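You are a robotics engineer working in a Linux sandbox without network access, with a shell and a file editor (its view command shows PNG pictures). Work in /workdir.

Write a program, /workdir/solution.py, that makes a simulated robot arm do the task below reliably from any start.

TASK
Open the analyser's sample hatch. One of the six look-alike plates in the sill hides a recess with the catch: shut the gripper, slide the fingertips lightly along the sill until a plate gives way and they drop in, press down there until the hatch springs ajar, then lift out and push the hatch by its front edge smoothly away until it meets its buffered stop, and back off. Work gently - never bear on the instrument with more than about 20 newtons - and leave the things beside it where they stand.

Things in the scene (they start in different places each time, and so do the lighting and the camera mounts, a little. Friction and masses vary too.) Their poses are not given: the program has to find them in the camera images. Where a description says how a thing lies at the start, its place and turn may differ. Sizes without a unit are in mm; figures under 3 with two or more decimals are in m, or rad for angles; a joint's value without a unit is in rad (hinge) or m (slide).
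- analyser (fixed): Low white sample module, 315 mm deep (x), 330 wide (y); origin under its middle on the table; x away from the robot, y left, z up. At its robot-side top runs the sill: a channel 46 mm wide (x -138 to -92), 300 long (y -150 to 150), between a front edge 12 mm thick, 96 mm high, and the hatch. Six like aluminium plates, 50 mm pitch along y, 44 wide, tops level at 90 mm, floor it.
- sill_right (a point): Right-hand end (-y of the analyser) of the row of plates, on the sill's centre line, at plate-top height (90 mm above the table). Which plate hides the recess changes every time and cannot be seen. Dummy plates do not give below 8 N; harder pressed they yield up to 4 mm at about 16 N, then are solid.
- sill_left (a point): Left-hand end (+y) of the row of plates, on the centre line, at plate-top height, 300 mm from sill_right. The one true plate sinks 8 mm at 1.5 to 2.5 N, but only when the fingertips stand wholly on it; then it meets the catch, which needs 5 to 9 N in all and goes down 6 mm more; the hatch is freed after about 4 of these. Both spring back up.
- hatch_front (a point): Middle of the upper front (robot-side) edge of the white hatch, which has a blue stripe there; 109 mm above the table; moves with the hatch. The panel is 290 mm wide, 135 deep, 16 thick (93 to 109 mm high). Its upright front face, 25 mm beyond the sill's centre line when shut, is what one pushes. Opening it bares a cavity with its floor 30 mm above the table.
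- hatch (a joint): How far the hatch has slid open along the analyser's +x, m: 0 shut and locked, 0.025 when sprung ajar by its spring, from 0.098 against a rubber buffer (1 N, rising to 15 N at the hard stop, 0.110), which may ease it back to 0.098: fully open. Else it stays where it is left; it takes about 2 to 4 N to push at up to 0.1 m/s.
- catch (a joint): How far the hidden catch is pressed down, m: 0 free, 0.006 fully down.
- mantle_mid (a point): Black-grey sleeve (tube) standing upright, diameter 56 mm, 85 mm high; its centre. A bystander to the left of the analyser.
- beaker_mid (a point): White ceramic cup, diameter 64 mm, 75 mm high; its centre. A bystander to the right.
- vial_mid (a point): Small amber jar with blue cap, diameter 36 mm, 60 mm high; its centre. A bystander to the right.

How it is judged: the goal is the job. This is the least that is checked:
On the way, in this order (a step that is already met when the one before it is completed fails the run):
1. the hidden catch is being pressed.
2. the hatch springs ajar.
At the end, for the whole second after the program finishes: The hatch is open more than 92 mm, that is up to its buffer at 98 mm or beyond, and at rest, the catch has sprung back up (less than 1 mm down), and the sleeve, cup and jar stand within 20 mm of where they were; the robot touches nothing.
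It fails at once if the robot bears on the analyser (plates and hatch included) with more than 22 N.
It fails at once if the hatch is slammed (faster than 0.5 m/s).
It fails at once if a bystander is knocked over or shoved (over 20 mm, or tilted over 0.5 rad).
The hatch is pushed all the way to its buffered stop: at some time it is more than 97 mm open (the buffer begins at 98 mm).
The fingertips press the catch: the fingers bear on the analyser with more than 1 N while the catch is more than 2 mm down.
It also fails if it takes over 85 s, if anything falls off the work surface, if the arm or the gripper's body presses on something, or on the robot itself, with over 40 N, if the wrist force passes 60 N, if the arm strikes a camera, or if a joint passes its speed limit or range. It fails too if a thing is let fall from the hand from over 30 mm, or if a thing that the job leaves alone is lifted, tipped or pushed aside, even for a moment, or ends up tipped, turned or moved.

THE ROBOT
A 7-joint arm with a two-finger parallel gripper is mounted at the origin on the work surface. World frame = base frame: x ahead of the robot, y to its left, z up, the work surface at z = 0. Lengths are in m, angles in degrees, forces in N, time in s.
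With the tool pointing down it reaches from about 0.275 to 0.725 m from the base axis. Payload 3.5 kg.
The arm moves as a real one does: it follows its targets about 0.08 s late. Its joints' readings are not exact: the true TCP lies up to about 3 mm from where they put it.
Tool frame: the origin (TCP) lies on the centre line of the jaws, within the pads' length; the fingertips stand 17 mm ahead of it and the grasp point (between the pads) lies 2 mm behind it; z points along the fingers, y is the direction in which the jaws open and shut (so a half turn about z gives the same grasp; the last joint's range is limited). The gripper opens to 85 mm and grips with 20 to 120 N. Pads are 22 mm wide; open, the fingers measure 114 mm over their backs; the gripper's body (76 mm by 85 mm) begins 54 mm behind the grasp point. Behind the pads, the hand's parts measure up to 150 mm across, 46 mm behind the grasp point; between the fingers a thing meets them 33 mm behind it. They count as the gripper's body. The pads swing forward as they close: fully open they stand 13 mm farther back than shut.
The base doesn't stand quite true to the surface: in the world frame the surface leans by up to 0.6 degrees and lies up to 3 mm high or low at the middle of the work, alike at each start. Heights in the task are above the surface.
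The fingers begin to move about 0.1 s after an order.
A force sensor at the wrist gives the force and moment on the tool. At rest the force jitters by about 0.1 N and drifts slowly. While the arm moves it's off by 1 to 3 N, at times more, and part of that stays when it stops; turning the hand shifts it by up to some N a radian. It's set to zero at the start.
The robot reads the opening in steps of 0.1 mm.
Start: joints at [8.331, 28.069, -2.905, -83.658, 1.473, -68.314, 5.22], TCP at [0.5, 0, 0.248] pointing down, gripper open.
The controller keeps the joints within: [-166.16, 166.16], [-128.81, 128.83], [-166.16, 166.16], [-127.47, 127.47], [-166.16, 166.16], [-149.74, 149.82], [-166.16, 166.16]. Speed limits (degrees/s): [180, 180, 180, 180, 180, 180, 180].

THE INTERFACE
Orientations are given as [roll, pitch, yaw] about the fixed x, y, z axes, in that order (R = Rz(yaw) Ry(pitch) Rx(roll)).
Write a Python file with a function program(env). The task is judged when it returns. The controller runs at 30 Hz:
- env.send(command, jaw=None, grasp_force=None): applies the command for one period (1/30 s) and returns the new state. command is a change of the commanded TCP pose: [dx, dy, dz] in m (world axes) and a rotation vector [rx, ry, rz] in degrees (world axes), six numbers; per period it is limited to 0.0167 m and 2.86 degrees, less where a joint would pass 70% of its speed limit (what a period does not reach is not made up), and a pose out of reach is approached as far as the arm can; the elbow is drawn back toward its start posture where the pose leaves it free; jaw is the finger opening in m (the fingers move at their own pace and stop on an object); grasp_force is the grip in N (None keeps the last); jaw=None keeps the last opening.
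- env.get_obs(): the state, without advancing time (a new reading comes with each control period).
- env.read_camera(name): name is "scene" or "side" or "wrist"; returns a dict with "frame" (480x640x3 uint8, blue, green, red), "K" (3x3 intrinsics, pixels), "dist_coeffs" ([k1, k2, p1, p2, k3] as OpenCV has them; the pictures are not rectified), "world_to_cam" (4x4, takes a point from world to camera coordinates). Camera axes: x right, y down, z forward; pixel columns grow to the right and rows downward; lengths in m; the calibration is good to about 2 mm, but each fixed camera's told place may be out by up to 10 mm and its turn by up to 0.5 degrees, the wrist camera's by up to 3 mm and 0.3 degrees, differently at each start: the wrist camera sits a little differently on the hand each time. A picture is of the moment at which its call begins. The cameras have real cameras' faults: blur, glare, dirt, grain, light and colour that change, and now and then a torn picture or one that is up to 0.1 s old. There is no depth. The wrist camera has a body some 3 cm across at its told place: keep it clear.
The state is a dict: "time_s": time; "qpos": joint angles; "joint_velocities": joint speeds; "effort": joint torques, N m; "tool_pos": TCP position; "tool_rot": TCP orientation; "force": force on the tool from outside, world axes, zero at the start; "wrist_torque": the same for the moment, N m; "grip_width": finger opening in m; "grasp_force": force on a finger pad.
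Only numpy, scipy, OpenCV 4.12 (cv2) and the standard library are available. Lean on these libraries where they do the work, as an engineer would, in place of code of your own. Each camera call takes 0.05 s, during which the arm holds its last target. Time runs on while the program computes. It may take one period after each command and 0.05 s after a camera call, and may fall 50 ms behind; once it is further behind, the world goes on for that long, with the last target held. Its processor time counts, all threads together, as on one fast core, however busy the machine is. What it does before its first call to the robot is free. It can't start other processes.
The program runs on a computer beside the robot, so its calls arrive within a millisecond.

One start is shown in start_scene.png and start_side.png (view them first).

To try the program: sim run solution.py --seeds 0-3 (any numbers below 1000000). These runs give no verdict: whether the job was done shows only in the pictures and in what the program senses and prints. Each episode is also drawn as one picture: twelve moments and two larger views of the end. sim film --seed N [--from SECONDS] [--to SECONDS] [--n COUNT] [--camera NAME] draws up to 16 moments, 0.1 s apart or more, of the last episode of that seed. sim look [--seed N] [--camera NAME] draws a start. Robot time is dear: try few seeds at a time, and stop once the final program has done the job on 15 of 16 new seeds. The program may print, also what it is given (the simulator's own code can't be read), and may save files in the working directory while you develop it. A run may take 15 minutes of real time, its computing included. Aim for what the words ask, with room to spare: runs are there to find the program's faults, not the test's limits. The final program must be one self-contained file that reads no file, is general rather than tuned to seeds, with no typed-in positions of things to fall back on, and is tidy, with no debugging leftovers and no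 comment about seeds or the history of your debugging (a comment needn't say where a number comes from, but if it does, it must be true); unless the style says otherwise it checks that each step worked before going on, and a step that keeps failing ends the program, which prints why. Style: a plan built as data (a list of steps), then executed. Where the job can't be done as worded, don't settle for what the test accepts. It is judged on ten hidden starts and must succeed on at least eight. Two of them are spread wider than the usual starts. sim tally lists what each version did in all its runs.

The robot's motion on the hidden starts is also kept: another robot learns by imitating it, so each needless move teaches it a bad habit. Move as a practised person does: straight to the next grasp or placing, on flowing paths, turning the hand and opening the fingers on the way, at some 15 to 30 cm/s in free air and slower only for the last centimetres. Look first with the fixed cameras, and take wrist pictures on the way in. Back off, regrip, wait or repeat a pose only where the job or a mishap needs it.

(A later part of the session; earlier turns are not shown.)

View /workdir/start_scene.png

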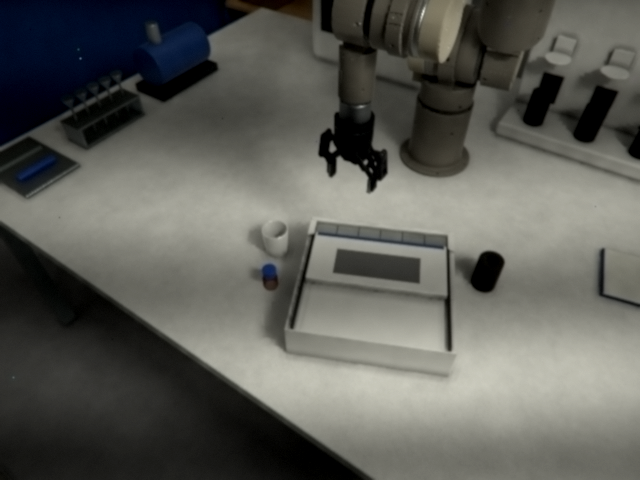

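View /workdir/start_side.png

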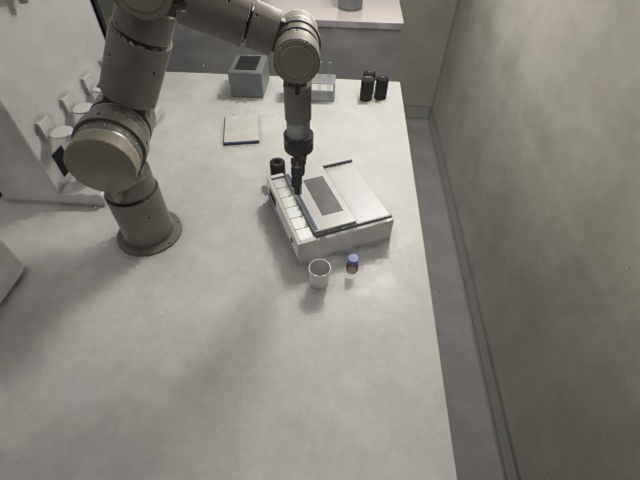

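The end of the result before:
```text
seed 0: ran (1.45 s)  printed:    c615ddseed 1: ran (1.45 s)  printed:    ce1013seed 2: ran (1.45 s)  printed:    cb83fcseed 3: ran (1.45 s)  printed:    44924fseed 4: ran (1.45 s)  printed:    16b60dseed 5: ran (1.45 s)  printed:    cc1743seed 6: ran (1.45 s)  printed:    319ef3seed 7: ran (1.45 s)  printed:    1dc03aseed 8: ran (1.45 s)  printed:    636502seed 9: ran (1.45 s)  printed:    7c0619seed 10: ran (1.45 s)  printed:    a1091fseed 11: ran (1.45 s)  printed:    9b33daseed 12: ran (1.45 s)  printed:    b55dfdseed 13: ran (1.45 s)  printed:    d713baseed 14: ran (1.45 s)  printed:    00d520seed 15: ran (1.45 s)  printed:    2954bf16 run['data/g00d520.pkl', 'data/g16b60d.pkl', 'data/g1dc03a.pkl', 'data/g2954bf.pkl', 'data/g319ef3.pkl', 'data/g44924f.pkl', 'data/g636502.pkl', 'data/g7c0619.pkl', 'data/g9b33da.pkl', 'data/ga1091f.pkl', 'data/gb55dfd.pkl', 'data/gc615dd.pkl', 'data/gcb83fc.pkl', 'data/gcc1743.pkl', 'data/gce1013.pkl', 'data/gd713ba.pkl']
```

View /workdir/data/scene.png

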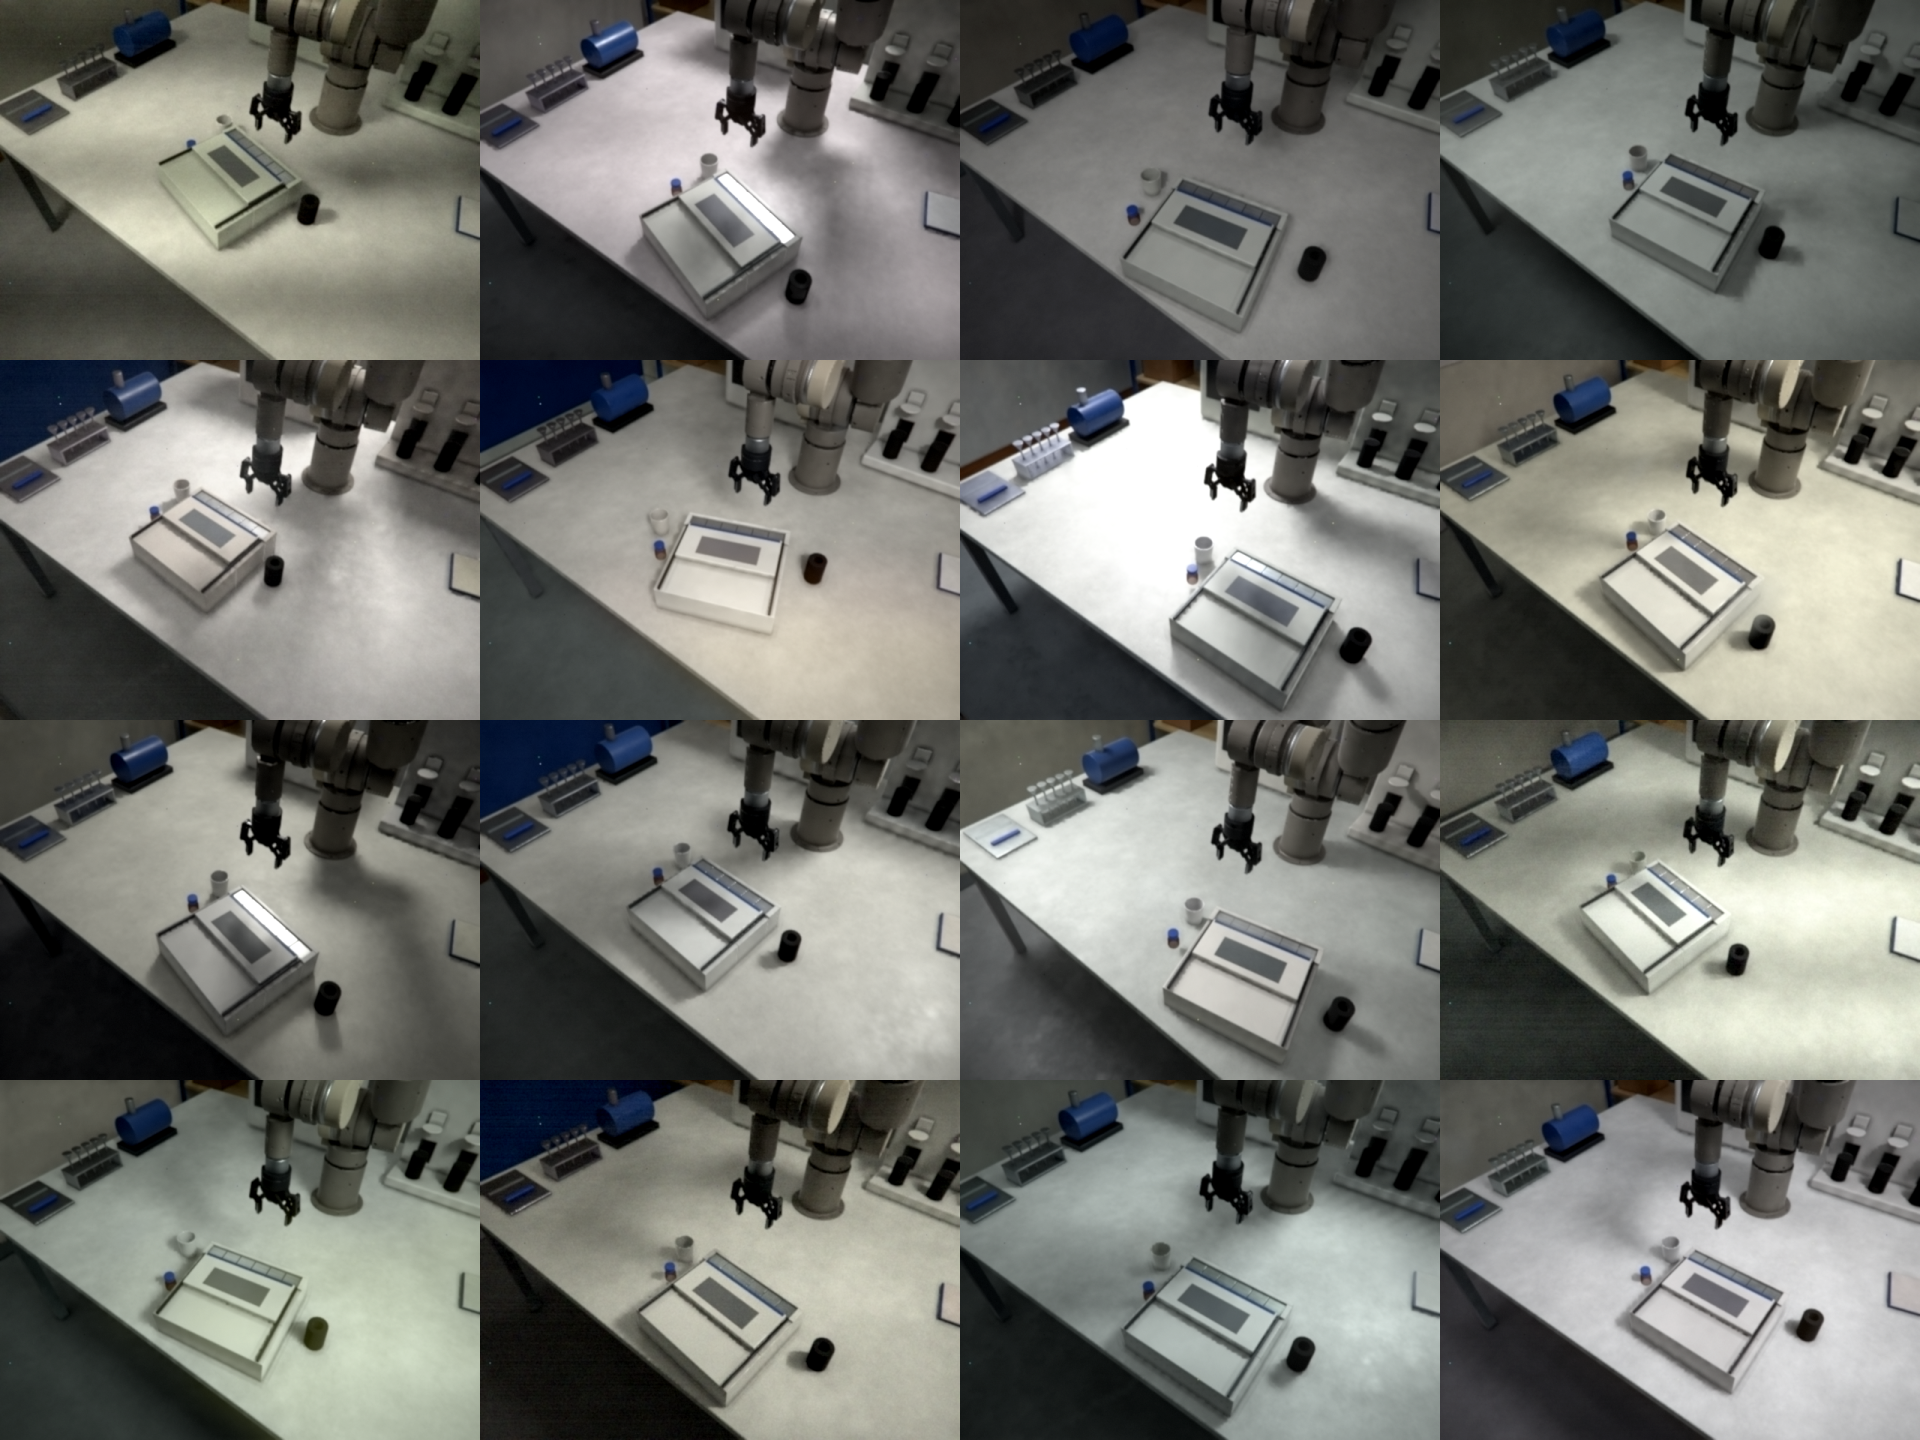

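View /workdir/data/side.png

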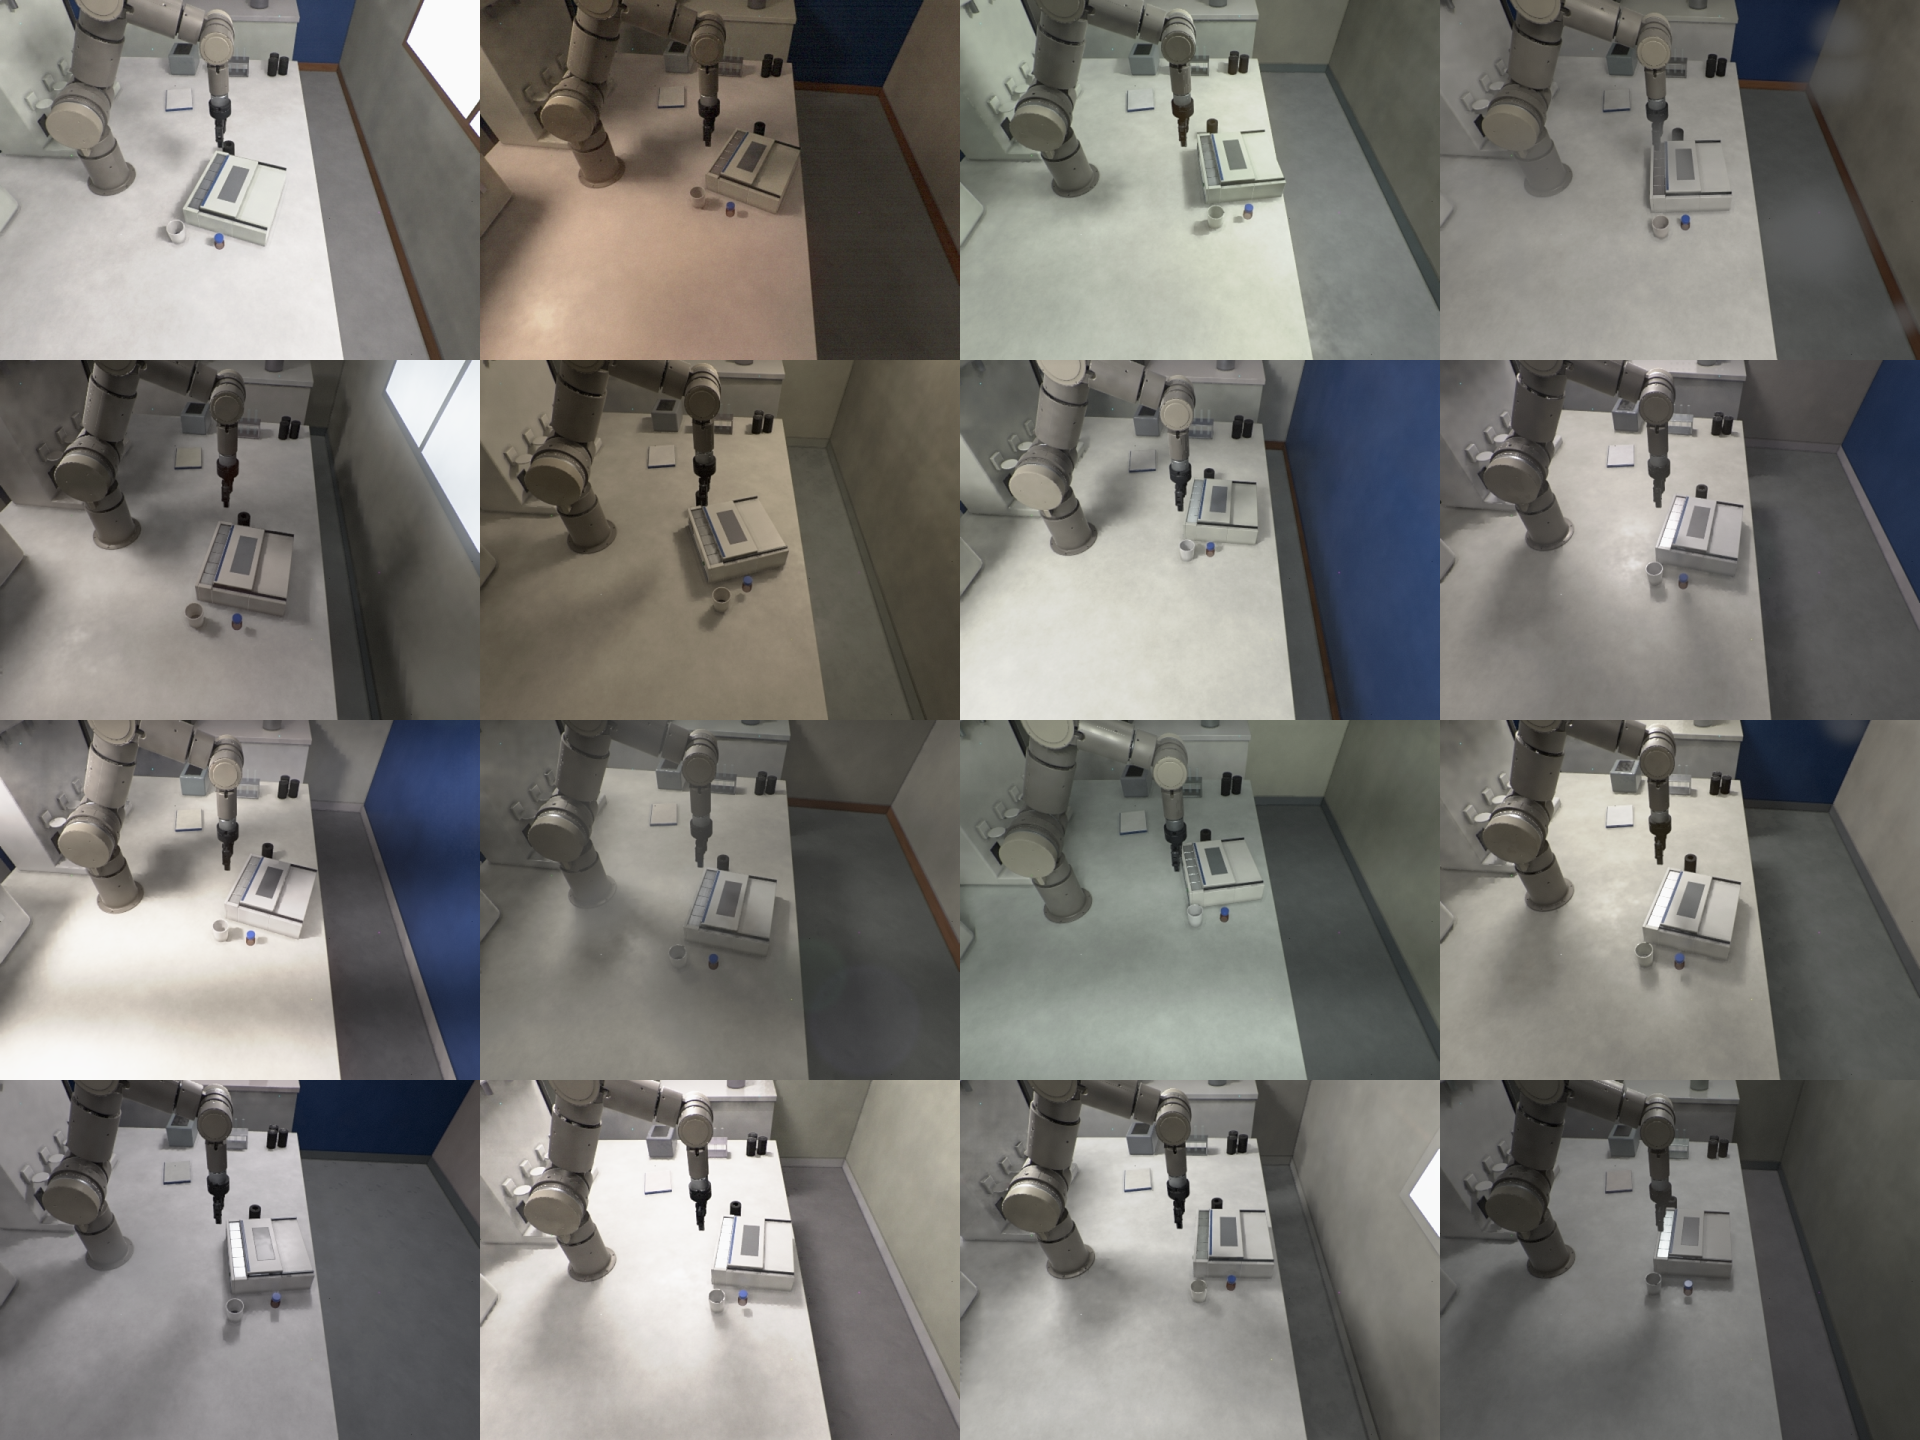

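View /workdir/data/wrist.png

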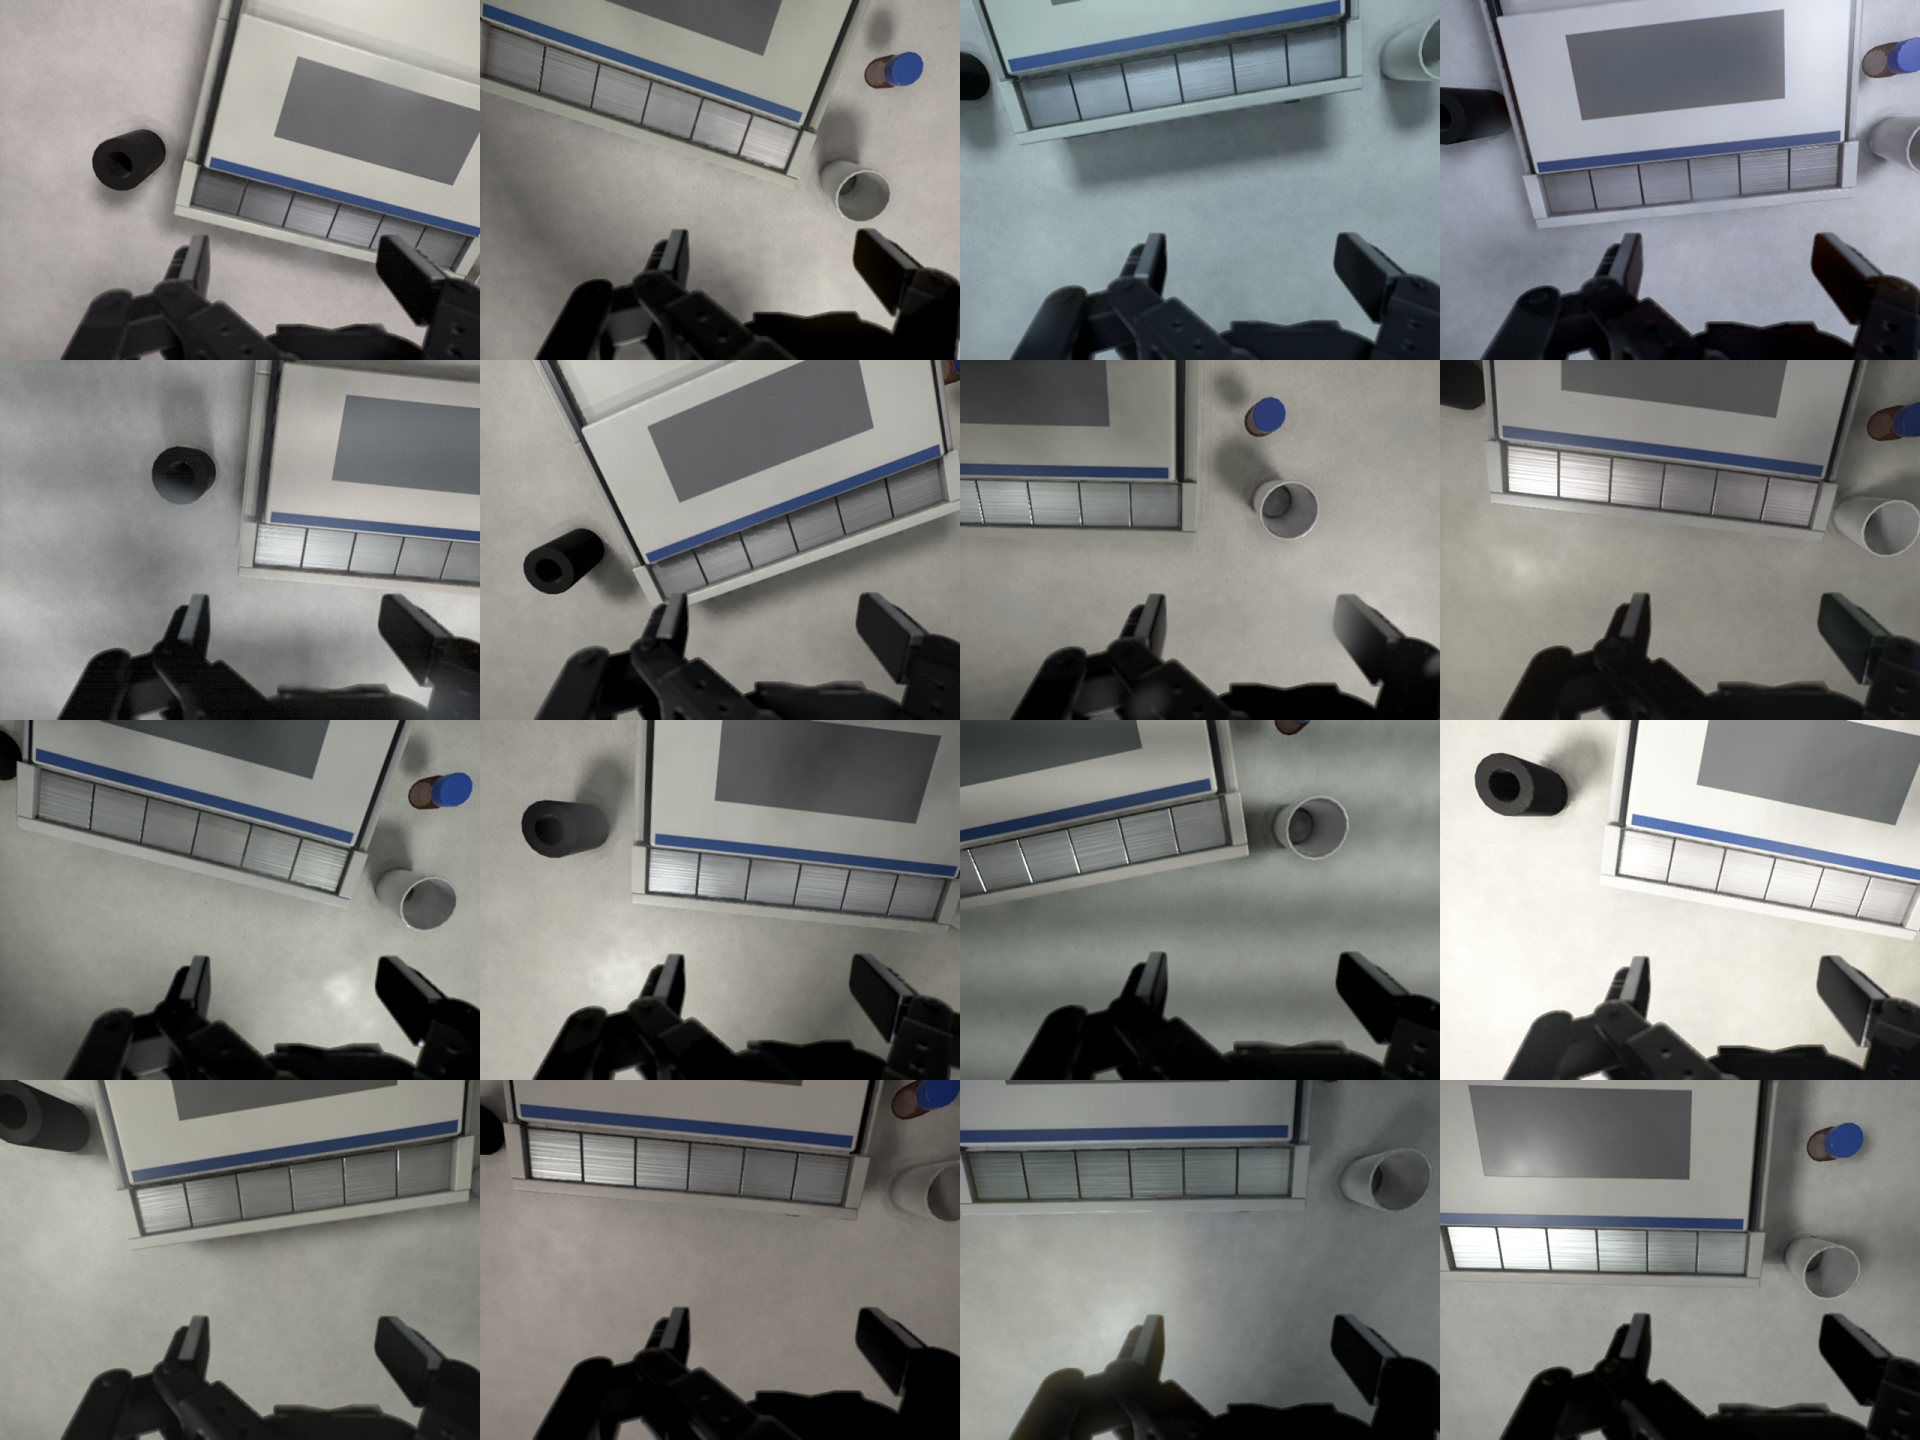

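```bash
cd /workdir; cat > meas.py <<'E'
import pickle,cv2,numpy as np,glob
def rect(cam,z,x0,x1,y0,y1,res):
    xs=np.arange(x0,x1,res); ys=np.arange(y0,y1,res)
    X,Y=np.meshgrid(xs,ys,indexing='ij')
    P=np.stack([X,Y,np.full_like(X,z)],-1).reshape(-1,3)
    T=cam['world_to_cam']
    uv,_=cv2.projectPoints(P,cv2.Rodrigues(T[:3,:3])[0],T[:3,3],cam['K'],np.array(cam['dist_coeffs']))
    uv=uv.reshape(*X.shape,2).astype(np.float32)
    return cv2.remap(cam['frame'],uv[...,0],uv[...,1],cv2.INTER_LINEAR)
if __name__=='__main__':
  for f in sorted(glob.glob('data/g*.pkl')):
    d=pickle.load(open(f,'rb'))
    im=rect(d['wrist'],0.109,0.4,0.8,-0.25,0.25,0.0005).astype(np.float32)+1
    b=np.log(im[...,0]/im[...,2])
    g=im.mean(2)
    m=((b>0.5)&(im[...,0]>50)).astype(np.uint8)
    cs,_=cv2.findContours(m,cv2.RETR_EXTERNAL,cv2.CHAIN_APPROX_NONE)
    c=max(cs,key=lambda c:len(c)); r=cv2.minAreaRect(c)
    s=f"{f} stripe c=({400+r[0][1]/2:.1f},{-250+r[0][0]/2:.1f}) size={r[1][0]/2:.1f},{r[1][1]/2:.1f} ang={r[2]:.1f}"
    w=np.median(g[g>5]); m=((g<0.8*w)&(g>20)&(b<0.4)).astype(np.uint8); m=cv2.morphologyEx(m,cv2.MORPH_OPEN,np.ones((31,31)))
    cs,_=cv2.findContours(m,cv2.RETR_EXTERNAL,cv2.CHAIN_APPROX_NONE)
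    if cs:
      c=max(cs,key=cv2.contourArea); q=cv2.minAreaRect(c)
      s+=f" win size={q[1][0]/2:.1f},{q[1][1]/2:.1f} d={np.hypot(q[0][0]-r[0][0],q[0][1]-r[0][1])/2:.1f}"
    print(s)
  d=pickle.load(open('data/g2954bf.pkl','rb'))
  cv2.imwrite('data/r.png',np.hstack([rect(d[c],0.109,0.4,0.85,-0.25,0.25,0.0008) for c in ('scene','side','wrist')]))
E
python3 meas.py
```

View /workdir/data/r.png

```text
data/g00d520.pkl stripe c=(476.8,-80.8) size=281.4,8.6 ang=15.1 win size=181.3,70.4 d=73.8
data/g16b60d.pkl stripe c=(597.7,88.6) size=278.0,8.7 ang=18.1 win size=174.5,119.0 d=150.0
data/g1dc03a.pkl stripe c=(620.8,52.6) size=10.0,281.6 ang=80.8 win size=55.4,241.9 d=94.6
data/g2954bf.pkl stripe c=(522.6,28.4) size=8.7,269.9 ang=83.8 win size=70.3,178.2 d=74.0
data/g319ef3.pkl stripe c=(504.6,-149.9) size=107.3,8.1 ang=5.2 win size=114.7,70.3 d=77.6
data/g44924f.pkl stripe c=(528.1,-33.6) size=8.9,282.0 ang=68.9 win size=70.3,181.3 d=74.0
data/g636502.pkl stripe c=(560.1,139.7) size=165.6,8.4 ang=1.2 win size=55.0,129.0 d=65.7
data/g7c0619.pkl stripe c=(571.2,-9.3) size=180.1,8.4 ang=6.8 win size=87.5,127.0 d=137.6
data/g9b33da.pkl stripe c=(588.6,62.8) size=279.3,8.7 ang=14.2 win size=124.5,41.0 d=57.0
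data/ga1091f.pkl stripe c=(538.6,-53.2) size=279.0,8.7 ang=5.9 win size=204.5,79.0 d=72.3
data/gb55dfd.pkl stripe c=(577.6,133.1) size=8.7,231.3 ang=79.2 win size=46.5,151.3 d=52.0
data/gc615dd.pkl stripe c=(558.1,4.3) size=132.6,8.2 ang=10.5 win size=191.7,71.2 d=107.9
data/gcb83fc.pkl stripe c=(597.6,-43.1) size=8.3,226.3 ang=81.5 win size=50.5,217.2 d=30.3
data/gcc1743.pkl stripe c=(613.8,54.2) size=279.2,8.7 ang=5.0 win size=102.5,95.5 d=198.3
data/gce1013.pkl stripe c=(607.6,93.7) size=8.9,279.7 ang=89.1 win size=49.0,42.0 d=250.3
data/gd713ba.pkl stripe c=(531.4,25.0) size=109.1,8.5 ang=1.1 win size=181.6,70.8 d=113.5
```

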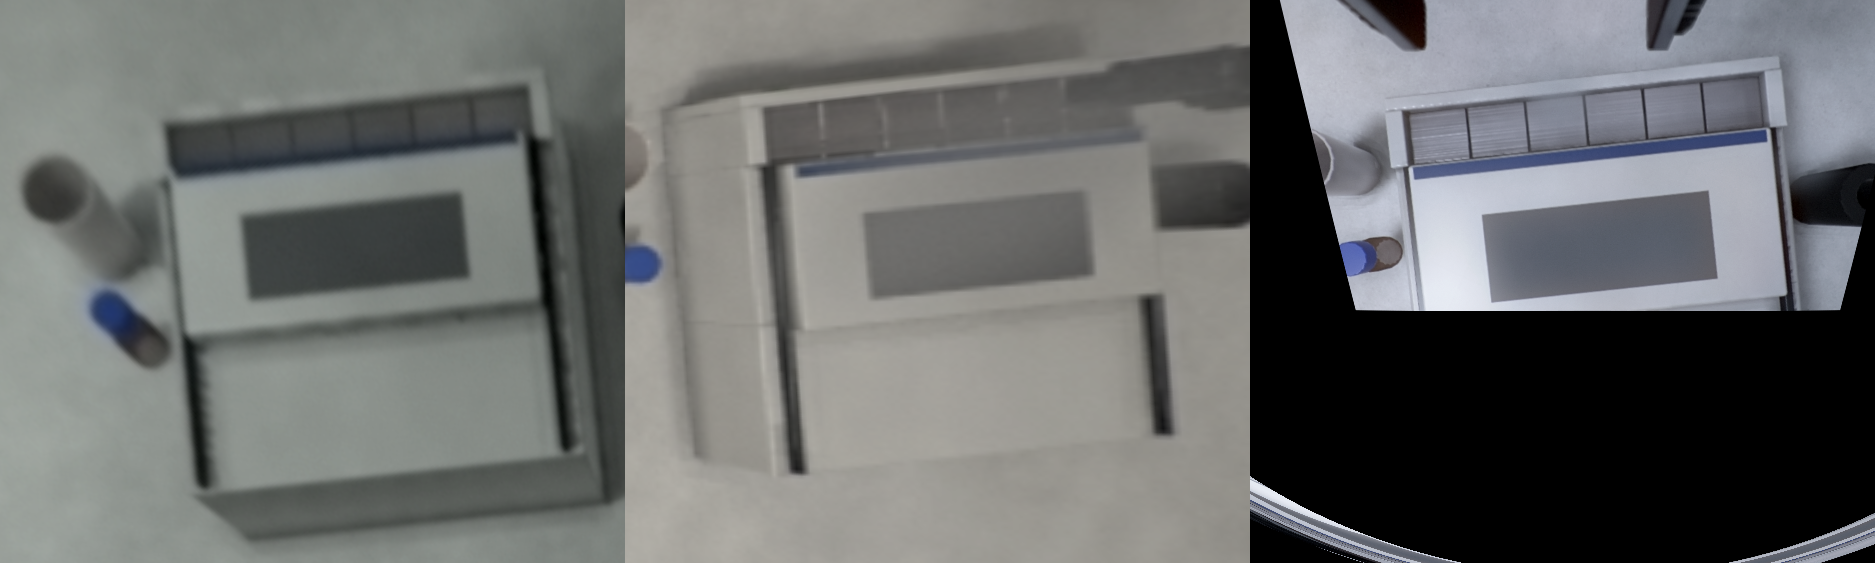

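```bash
cd /workdir; cat > vis.py <<'E'
import cv2
import numpy as np
from scipy.optimize import least_squares
from scipy.ndimage import gaussian_filter1d
cv2.setNumThreads(1)

# Sill frame: origin at the middle of the row of plates, x towards the hatch, y along the sill.
PLATE_Z = 0.090
HATCH_Z = 0.109
HATCH_FRONT = 0.025
STRIPE = (0.026, 0.035, 0.140)
WINDOW = (0.069, 0.139, 0.090)

def turn(yaw):
    c, s = np.cos(yaw), np.sin(yaw)
    return np.array([[c, -s], [s, c]])

def to_world(pose, xy):
    return np.asarray(xy) @ turn(pose[2]).T + pose[:2]

class Picture:
    def __init__(self, shot):
        self.shot = shot
        bgr = np.log(cv2.GaussianBlur(shot["frame"].astype(np.float32), (0, 0), 0.8) + 8)
        self.layers = np.dstack([-bgr[..., 1], bgr[..., 0] - bgr[..., 2]])

    def sample(self, xy, z=HATCH_Z):
        T, K = np.asarray(self.shot["world_to_cam"]), np.asarray(self.shot["K"])
        k1, k2, p1, p2, k3 = self.shot["dist_coeffs"]
        cam = xy @ T[:3, :2].T + (T[:3, 2] * z + T[:3, 3])
        depth = np.maximum(cam[..., 2], 1e-3)
        a, b = cam[..., 0] / depth, cam[..., 1] / depth
        r2 = a * a + b * b
        g = 1 + r2 * (k1 + r2 * (k2 + r2 * k3))
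        u = K[0, 0] * (a * g + 2 * p1 * a * b + p2 * (r2 + 2 * a * a)) + K[0, 2]
        v = K[1, 1] * (b * g + 2 * p2 * a * b + p1 * (r2 + 2 * b * b)) + K[1, 2]
        h, w = self.layers.shape[:2]
        seen = (r2 < 1.3) & (u > 2) & (u < w - 3) & (v > 2) & (v < h - 3)
        return cv2.remap(self.layers, u.astype(np.float32), v.astype(np.float32), cv2.INTER_LINEAR, borderMode=cv2.BORDER_REPLICATE), seen

def outline():
    rows = []
    for layer, (x0, x1, half) in enumerate((WINDOW, STRIPE)):
        for y in np.arange(-half + 0.005, half, 0.010):
            rows += [(x0, y, 1, 0, layer), (x1, y, -1, 0, layer)]
        for x in np.linspace(x0 + 0.003, x1 - 0.003, 14 if layer == 0 else 4):
            rows += [(x, -half, 0, 1, layer), (x, half, 0, -1, layer)]
    rows = np.array(rows)
    return rows[:, :2], rows[:, 2:4], rows[:, 4].astype(int)
EP, EN, EL = outline()
STEP = 0.0005

def responses(pic, pose, reach, blur, z=HATCH_Z):
    offs = np.arange(-reach, reach + STEP / 2, STEP)
    vals, seen = pic.sample(to_world(pose, EP[:, None] + offs[None, :, None] * EN[:, None]), z)
    prof = vals[np.arange(len(EP)), :, EL]
    rise = gaussian_filter1d(prof, blur / STEP, axis=1, order=1, mode="nearest") * (blur / STEP) * 2.5
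    return offs, rise * seen, seen

GRID = 0.004
def templates():
    out = []
    ax = np.arange(-42, 43) * GRID
    xy = np.stack(np.meshgrid(ax, ax, indexing="ij"), -1)
    cx = 0.09
    for yaw in np.radians(np.arange(-48, 49, 4)):
        l = xy @ turn(yaw) + (cx, 0)
        box = lambda x0, x1, h: ((l[..., 0] > x0) & (l[..., 0] < x1) & (abs(l[..., 1]) < h)).astype(np.float32)
        win = box(*WINDOW); ring = box(WINDOW[0] - 0.018, WINDOW[1] + 0.018, WINDOW[2] + 0.018) - win
        out.append((yaw, win, ring))
    return out
E
cat > t1.py <<'E'
from vis import *
import pickle,glob,time
def grad(v):
    g=np.dstack([cv2.Sobel(v,cv2.CV_32F,0,1),cv2.Sobel(v,cv2.CV_32F,1,0)])/8
    return g
ax=np.arange(-40,41)*GRID
xy=np.stack(np.meshgrid(ax,ax,indexing='ij'),-1)
TP=[]
cx=0.09
for yaw in np.radians(np.arange(-48,49,4)):
    l=xy@turn(yaw)+(cx,0)
    box=lambda x0,x1,h:cv2.GaussianBlur(((l[...,0]>x0)&(l[...,0]<x1)&(abs(l[...,1])<h)).astype(np.float32),(0,0),1.0)
    TP.append((yaw,np.dstack([grad(box(*WINDOW)),grad(box(*STRIPE))])))
X=np.arange(0.2,1.05,GRID);Y=np.arange(-0.5,0.5,GRID)
G=np.stack(np.meshgrid(X,Y,indexing='ij'),-1)
def coarse(pic):
    v,seen=pic.sample(G)
    gs=[]
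    for k in (0,1):
        g=grad(v[...,k].copy()); g=g/np.sqrt((g**2).sum(2,keepdims=True)+0.04**2)*seen[...,None]; gs.append(g.astype(np.float32))
    f=np.dstack(gs); best=[]
    for yaw,t in TP:
        r=cv2.matchTemplate(f,t,cv2.TM_CCORR)
        _,m,_,(j,i)=cv2.minMaxLoc(r)
        best.append((m,yaw,i,j,r))
    m,yaw,i,j,r=max(best,key=lambda b:b[0])
    R=np.max([b[4] for b in best],0); R[max(i-6,0):i+7,max(j-20,0):j+21]=0
    c=G[i+40,j+40]-turn(yaw)@(cx,0)
    return np.array([*c,yaw]),m,R.max()
def refine(pic,pose,reach,blur,fitz=False,z=HATCH_Z):
    offs,r,seen=responses(pic,pose,reach,blur,z)
    k=r.argmax(1); ok=(r.max(1)>0.1)&seen.all(1)&(k>0)&(k<len(offs)-1)
    d=offs[k]
    A=np.c_[EN,EN[:,1]*EP[:,0]-EN[:,0]*EP[:,1]]
    if fitz:
        c=np.linalg.inv(pic.shot['world_to_cam'])[:3,3]
        cl=(c[:2]-pose[:2])@turn(pose[2])
        A=np.c_[A,((EP-cl)*EN).sum(1)/(c[2]-z)]
    s=least_squares(lambda p:A[ok]@p-d[ok],np.zeros(A.shape[1]),loss='cauchy',f_scale=0.001)
    res=d-A@s.x
    return np.array([*to_world(pose,s.x[:2]),pose[2]+s.x[2]]),np.where(ok,res,np.nan),z+(s.x[3] if fitz else 0)
allres=[]
for f in sorted(glob.glob('data/g*.pkl')):
    d=pickle.load(open(f,'rb')); s=f[5:11]; ps=[]
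    for c in ('scene','side'):
        t=time.process_time(); pic=Picture(d[c]); p,m,m2=coarse(pic); t=time.process_time()-t
        p,res,_=refine(pic,p,0.012,0.002);p,res,_=refine(pic,p,0.006,0.002); ps.append(p)
        s+=f' | {m:.0f}/{m2:.0f} {t:.2f}s {p[0]*1e3:.1f} {p[1]*1e3:.1f} {np.degrees(p[2]):.1f} in={np.sum(abs(res)<0.002)}'
    pic=Picture(d['wrist']); p=np.mean(ps,0)
    p,res,z=refine(pic,p,0.02,0.001);p,res,z=refine(pic,p,0.01,0.001);p,res,z=refine(pic,p,0.004,0.001,True);p,res,z=refine(pic,p,0.004,0.001,True,z)
    allres.append(res)
    s+=f' | W {p[0]*1e3:.1f} {p[1]*1e3:.1f} {np.degrees(p[2]):.1f} z={z*1e3:.1f} in={np.sum(abs(res)<0.001)}'
    print(s)
R=np.array(allres)
for l in (0,1):
  for n in ((1,0),(-1,0),(0,1),(0,-1)):
    m=(EL==l)&(EN==n).all(1); print(l,n,np.nanmean(R[:,m])*1e3,np.nanstd(R[:,m])*1e3)
print(len(EP))
E
python3 t1.py
```

```text
g00d52 | 163/80 0.14s 450.5 -62.6 -14.6 in=50 | 175/93 0.14s 447.1 -73.7 -14.9 in=118 | W 448.0 -72.0 -15.0 z=110.4 in=117
g16b60 | 141/88 0.14s 559.4 97.4 -18.1 in=64 | 174/107 0.13s 562.5 100.2 -18.1 in=111 | W 568.6 97.5 -18.0 z=105.1 in=81
g1dc03 | 186/109 0.13s 580.6 52.8 8.8 in=97 | 176/104 0.13s 584.9 56.5 9.2 in=122 | W 590.6 47.8 9.1 z=110.4 in=61
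g2954b | 170/96 0.13s 492.5 21.4 5.9 in=57 | 138/90 0.14s 491.8 21.5 6.0 in=70 | W 493.4 18.5 6.1 z=112.0 in=128
g319ef | 140/81 0.13s 481.8 -135.9 -5.0 in=64 | 163/101 0.14s 480.6 -123.5 -5.5 in=122 | W 475.6 -137.5 -5.3 z=111.4 in=82
g44924 | 164/97 0.14s 503.3 -41.4 21.3 in=64 | 179/113 0.14s 505.0 -44.0 20.9 in=105 | W 500.0 -44.2 21.1 z=111.0 in=119
g63650 | 163/93 0.14s 541.4 196.3 -1.4 in=89 | 170/106 0.14s 530.9 187.6 -1.3 in=115 | W 530.9 197.3 -1.3 z=107.8 in=64
g7c061 | 172/85 0.14s 542.1 53.9 -6.4 in=63 | 163/96 0.14s 539.0 53.5 -6.4 in=87 | W 546.9 44.5 -6.9 z=111.2 in=94
g9b33d | 132/71 0.14s 556.5 67.5 -14.2 in=64 | 172/97 0.14s 561.9 82.5 -14.0 in=119 | W 559.0 70.4 -14.3 z=108.4 in=89
ga1091 | 171/86 0.14s 510.3 -42.6 -6.1 in=74 | 164/99 0.14s 506.0 -31.6 -5.9 in=117 | W 508.2 -50.2 -6.0 z=108.3 in=110
gb55df | 162/94 0.14s 545.9 155.7 10.5 in=62 | 184/111 0.14s 530.7 160.4 11.3 in=118 | W 543.0 151.1 10.8 z=109.0 in=69
gc615d | 169/97 0.14s 502.9 -63.5 -10.4 in=68 | 166/92 0.14s 512.4 -58.0 -10.5 in=111 | W 514.7 -62.4 -10.5 z=109.9 in=97
gcb83f | 151/88 0.14s 566.2 -5.1 8.9 in=50 | 111/80 0.14s 573.2 -6.3 8.2 in=34 | W 563.2 -20.8 8.5 z=109.4 in=87
gcc174 | 180/95 0.14s 580.0 53.3 -4.3 in=98 | 176/98 0.14s 578.1 67.5 -4.8 in=118 | W 583.5 57.0 -5.0 z=108.8 in=64
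gce101 | 170/96 0.14s 585.1 94.3 0.8 in=103 | 173/100 0.14s 580.9 86.4 0.6 in=104 | W 577.3 93.2 0.8 z=109.0 in=60
gd713b | 163/98 0.14s 497.8 116.8 -1.2 in=81 | 139/81 0.14s 497.0 122.0 -1.0 in=49 | W 503.1 111.2 -1.2 z=111.6 in=114
0 (1, 0) -0.0959068910183555 0.21845952945666644
0 (-1, 0) 0.06905987752322908 0.17291265508368472
0 (0, 1) -0.030134188586371354 0.07728123610108778
0 (0, -1) -0.055080849736014 0.10948658645440275
1 (1, 0) 0.04893566613957122 0.1464605453091159
1 (-1, 0) -0.00662801765152749 0.1291365385742162
1 (0, 1) -0.060080263093096796 0.17806463319868437
1 (0, -1) -0.006920922912660912 0.2065512974500664
128
```

```bash
cd /workdir; cat > t2.py <<'E'
from vis import *
import pickle
from meas import rect
out=[]
for n,p,z in (('2954bf',(493.4,18.5,6.1),112.0),('cc1743',(583.5,57.0,-5.0),108.8),('7c0619',(546.9,44.5,-6.9),111.2)):
    cam=pickle.load(open(f'data/g{n}.pkl','rb'))['wrist']
    T=np.eye(4);T[:2,:2]=turn(np.radians(p[2]));T[:2,3]=np.array(p[:2])/1e3
    cam=dict(cam);cam['world_to_cam']=cam['world_to_cam']@T
    im=rect(cam,z/1e3-0.019,-0.05,0.05,-0.18,0.18,0.00025)
    for x in (-0.022,0,0.022):
        for y in np.arange(-0.15,0.151,0.05):
            cv2.drawMarker(im,(int((y+0.18)/0.00025),int((x+0.05)/0.00025)),(0,0,255),cv2.MARKER_CROSS,14,1)
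    out.append(im)
cv2.imwrite('data/r.png',np.vstack(out))
E
python3 t2.py
```

View /workdir/data/r.png

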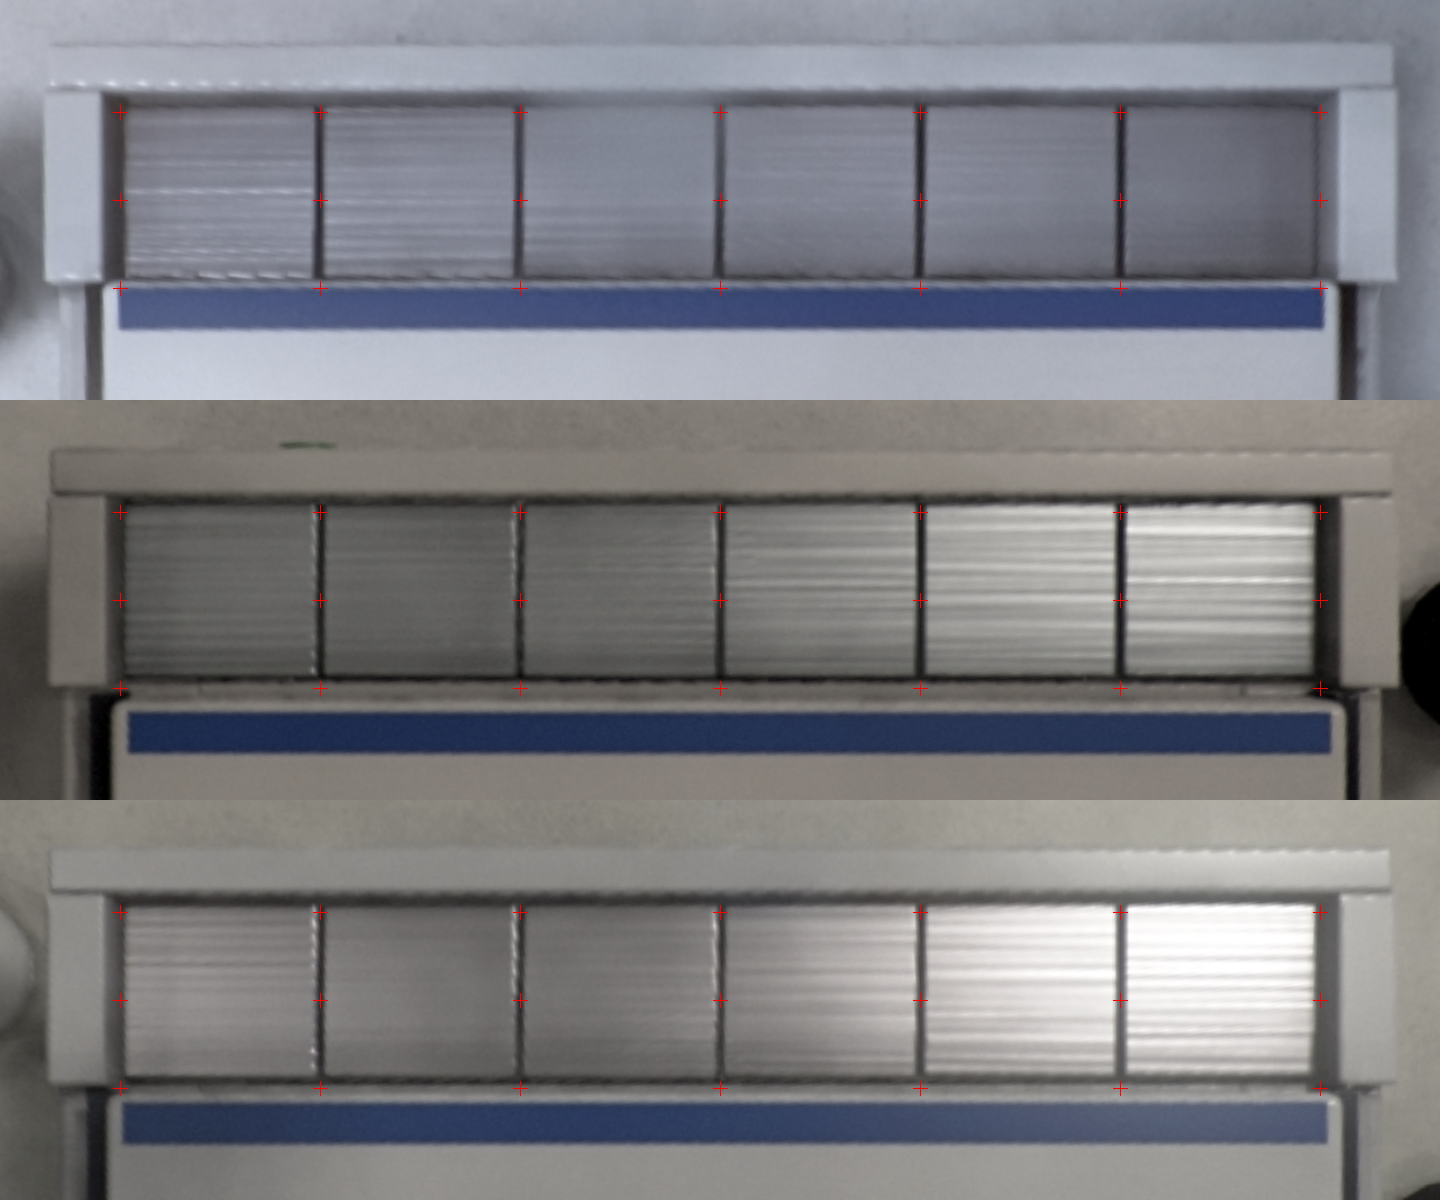

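```bash
cd /workdir; sed -i 's/^STRIPE = .*/STRIPE = (0.028, 0.037, 0.140)/; s/^WINDOW = .*/WINDOW = (0.071, 0.141, 0.090)/' vis.py
(cat vis.py; sed -n '2,/^allres/p' t1.py | head -n -1; cat <<'E'
from scipy.spatial.transform import Rotation as Rot
import hashlib
def program(env):
    sh=env.read_camera('scene'); tag=hashlib.md5(sh['world_to_cam'].tobytes()).hexdigest()[:6]
    w=env.read_camera('wrist')
    pic=Picture(sh); p,m,m2=coarse(pic); p,res,_=refine(pic,p,0.012,0.002)
    pic=Picture(w)
    p,res,z=refine(pic,p,0.02,0.001);p,res,z=refine(pic,p,0.01,0.001);p,res,z=refine(pic,p,0.004,0.001,True);p,res,z=refine(pic,p,0.004,0.001,True,z)
    print(tag,p,z)
    o=env.get_obs(); S={'c':np.array(o['tool_pos']),'R':Rot.from_euler('xyz',o['tool_rot'],degrees=True),'o':o}
    log=[]; shots=[]
    def go(c,R=None,ph=0):
        rv=np.zeros(3) if R is None else (R*S['R'].inv()).as_rotvec(degrees=True)
        o=env.send([*(c-S['c']),*rv],jaw=0.0,grasp_force=40); S['c']=np.array(c); S['o']=o
        if R is not None: S['R']=R
        log.append([o['time_s'],ph,*c,*o['tool_pos'],*o['force'],*o['wrist_torque'],o['grip_width'],*o['effort']]); return o
    side=-1 if p[1]>0 else 1
    zt=z-0.019+0.017
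    goal=np.array([*to_world(p,(0,side*0.125)),zt+0.03]); c0=S['c'].copy(); R0=S['R']; R1=Rot.from_euler('xyz',[np.pi,0,p[2]])
    for s in np.linspace(0,1,40)[1:]:
        s=s**3*(10-15*s+6*s*s); go(c0+(goal-c0)*s,Rot.from_rotvec((R1*R0.inv()).as_rotvec()*s)*R0)
    for i in range(8): go(S['c'],ph=1)
    shots.append(env.read_camera('wrist'))
    for i in range(12): go(S['c']-[0,0,0.0015],ph=2)
    for i in range(10): go(S['c']-[0,0,0.0003],ph=3)
    f0=np.mean([l[10] for l in log[-4:]])
    for i in range(90):
        o=go(S['c']-[0,0,0.0003],ph=4)
        if o['force'][2]-f0>3: break
    for i in range(12): go(S['c'],ph=5)
    shots.append(env.read_camera('wrist'))
    d=np.array([*(turn(p[2])@(0,-side)),0]); z0=S['o']['tool_pos'][2]
    for i in range(250):
        o=S['o']; f=o['force'][2]-f0
        o=go(S['c']+d*0.001*min(1,(i+1)/6)+[0,0,np.clip((f-4.5)*0.00003,-0.0003,0.0003)],ph=6)
        if o['tool_pos'][2]<z0-0.004 or np.linalg.norm(o['force'])>14: break
    for i in range(6): go(S['c'],ph=7)
    for i in range(80):
        o=go(S['c']-[0,0,0.0003],ph=8)
        if o['force'][2]-f0>12: break
    for i in range(10): go(S['c'],ph=9)
    shots.append(env.read_camera('wrist'))
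    for i in range(20): go(S['c']+[0,0,0.002],ph=10)
    for i in range(10): go(S['c'],ph=11)
    pickle.dump(dict(log=np.array(log),shots=shots,p=p,z=z),open(f'data/e{tag}.pkl','wb'))
E
) > exp1.py; sim run exp1.py --seeds 0-2; python3 -c "import matplotlib; print(matplotlib.__version__)"
```

```text
seed 0: ran (8.86 s, 0.14 s of it while the program computed)
  peaks (forces smoothed over 0.04 s; joint_speed as a share of its limit): {'wrist_N': 27.05, 'joint_speed': 0.13}
  printed:
    c615dd [ 0.5127403  -0.06212248 -0.1833985 ] 0.10986320524952685
seed 1: ran (9.76 s, 0.14 s of it while the program computed)
  peaks (forces smoothed over 0.04 s; joint_speed as a share of its limit): {'wrist_N': 28.82, 'joint_speed': 0.13}
  printed:
    ce1013 [0.57542374 0.09318448 0.01389059] 0.10857078765876081
seed 2: ran (8.65 s, 0.13 s of it while the program computed)
  peaks (forces smoothed over 0.04 s; joint_speed as a share of its limit): {'wrist_N': 24.12, 'joint_speed': 0.1}
  printed:
    cb83fc [ 0.56122811 -0.02105198  0.14884899] 0.10935356739229038
seed 0 drawn, picture: /workdir/pics/film_25_0.png
seed 1 drawn, picture: /workdir/pics/film_25_1.png
seed 2 drawn, picture: /workdir/pics/film_25_2.png
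3 run
Traceback (most recent call last):
  File "<string>", line 1, in <module>
    import matplotlib; print(matplotlib.__version__)
    ^^^^^^^^^^^^^^^^^
ModuleNotFoundError: No module named 'matplotlib'
```

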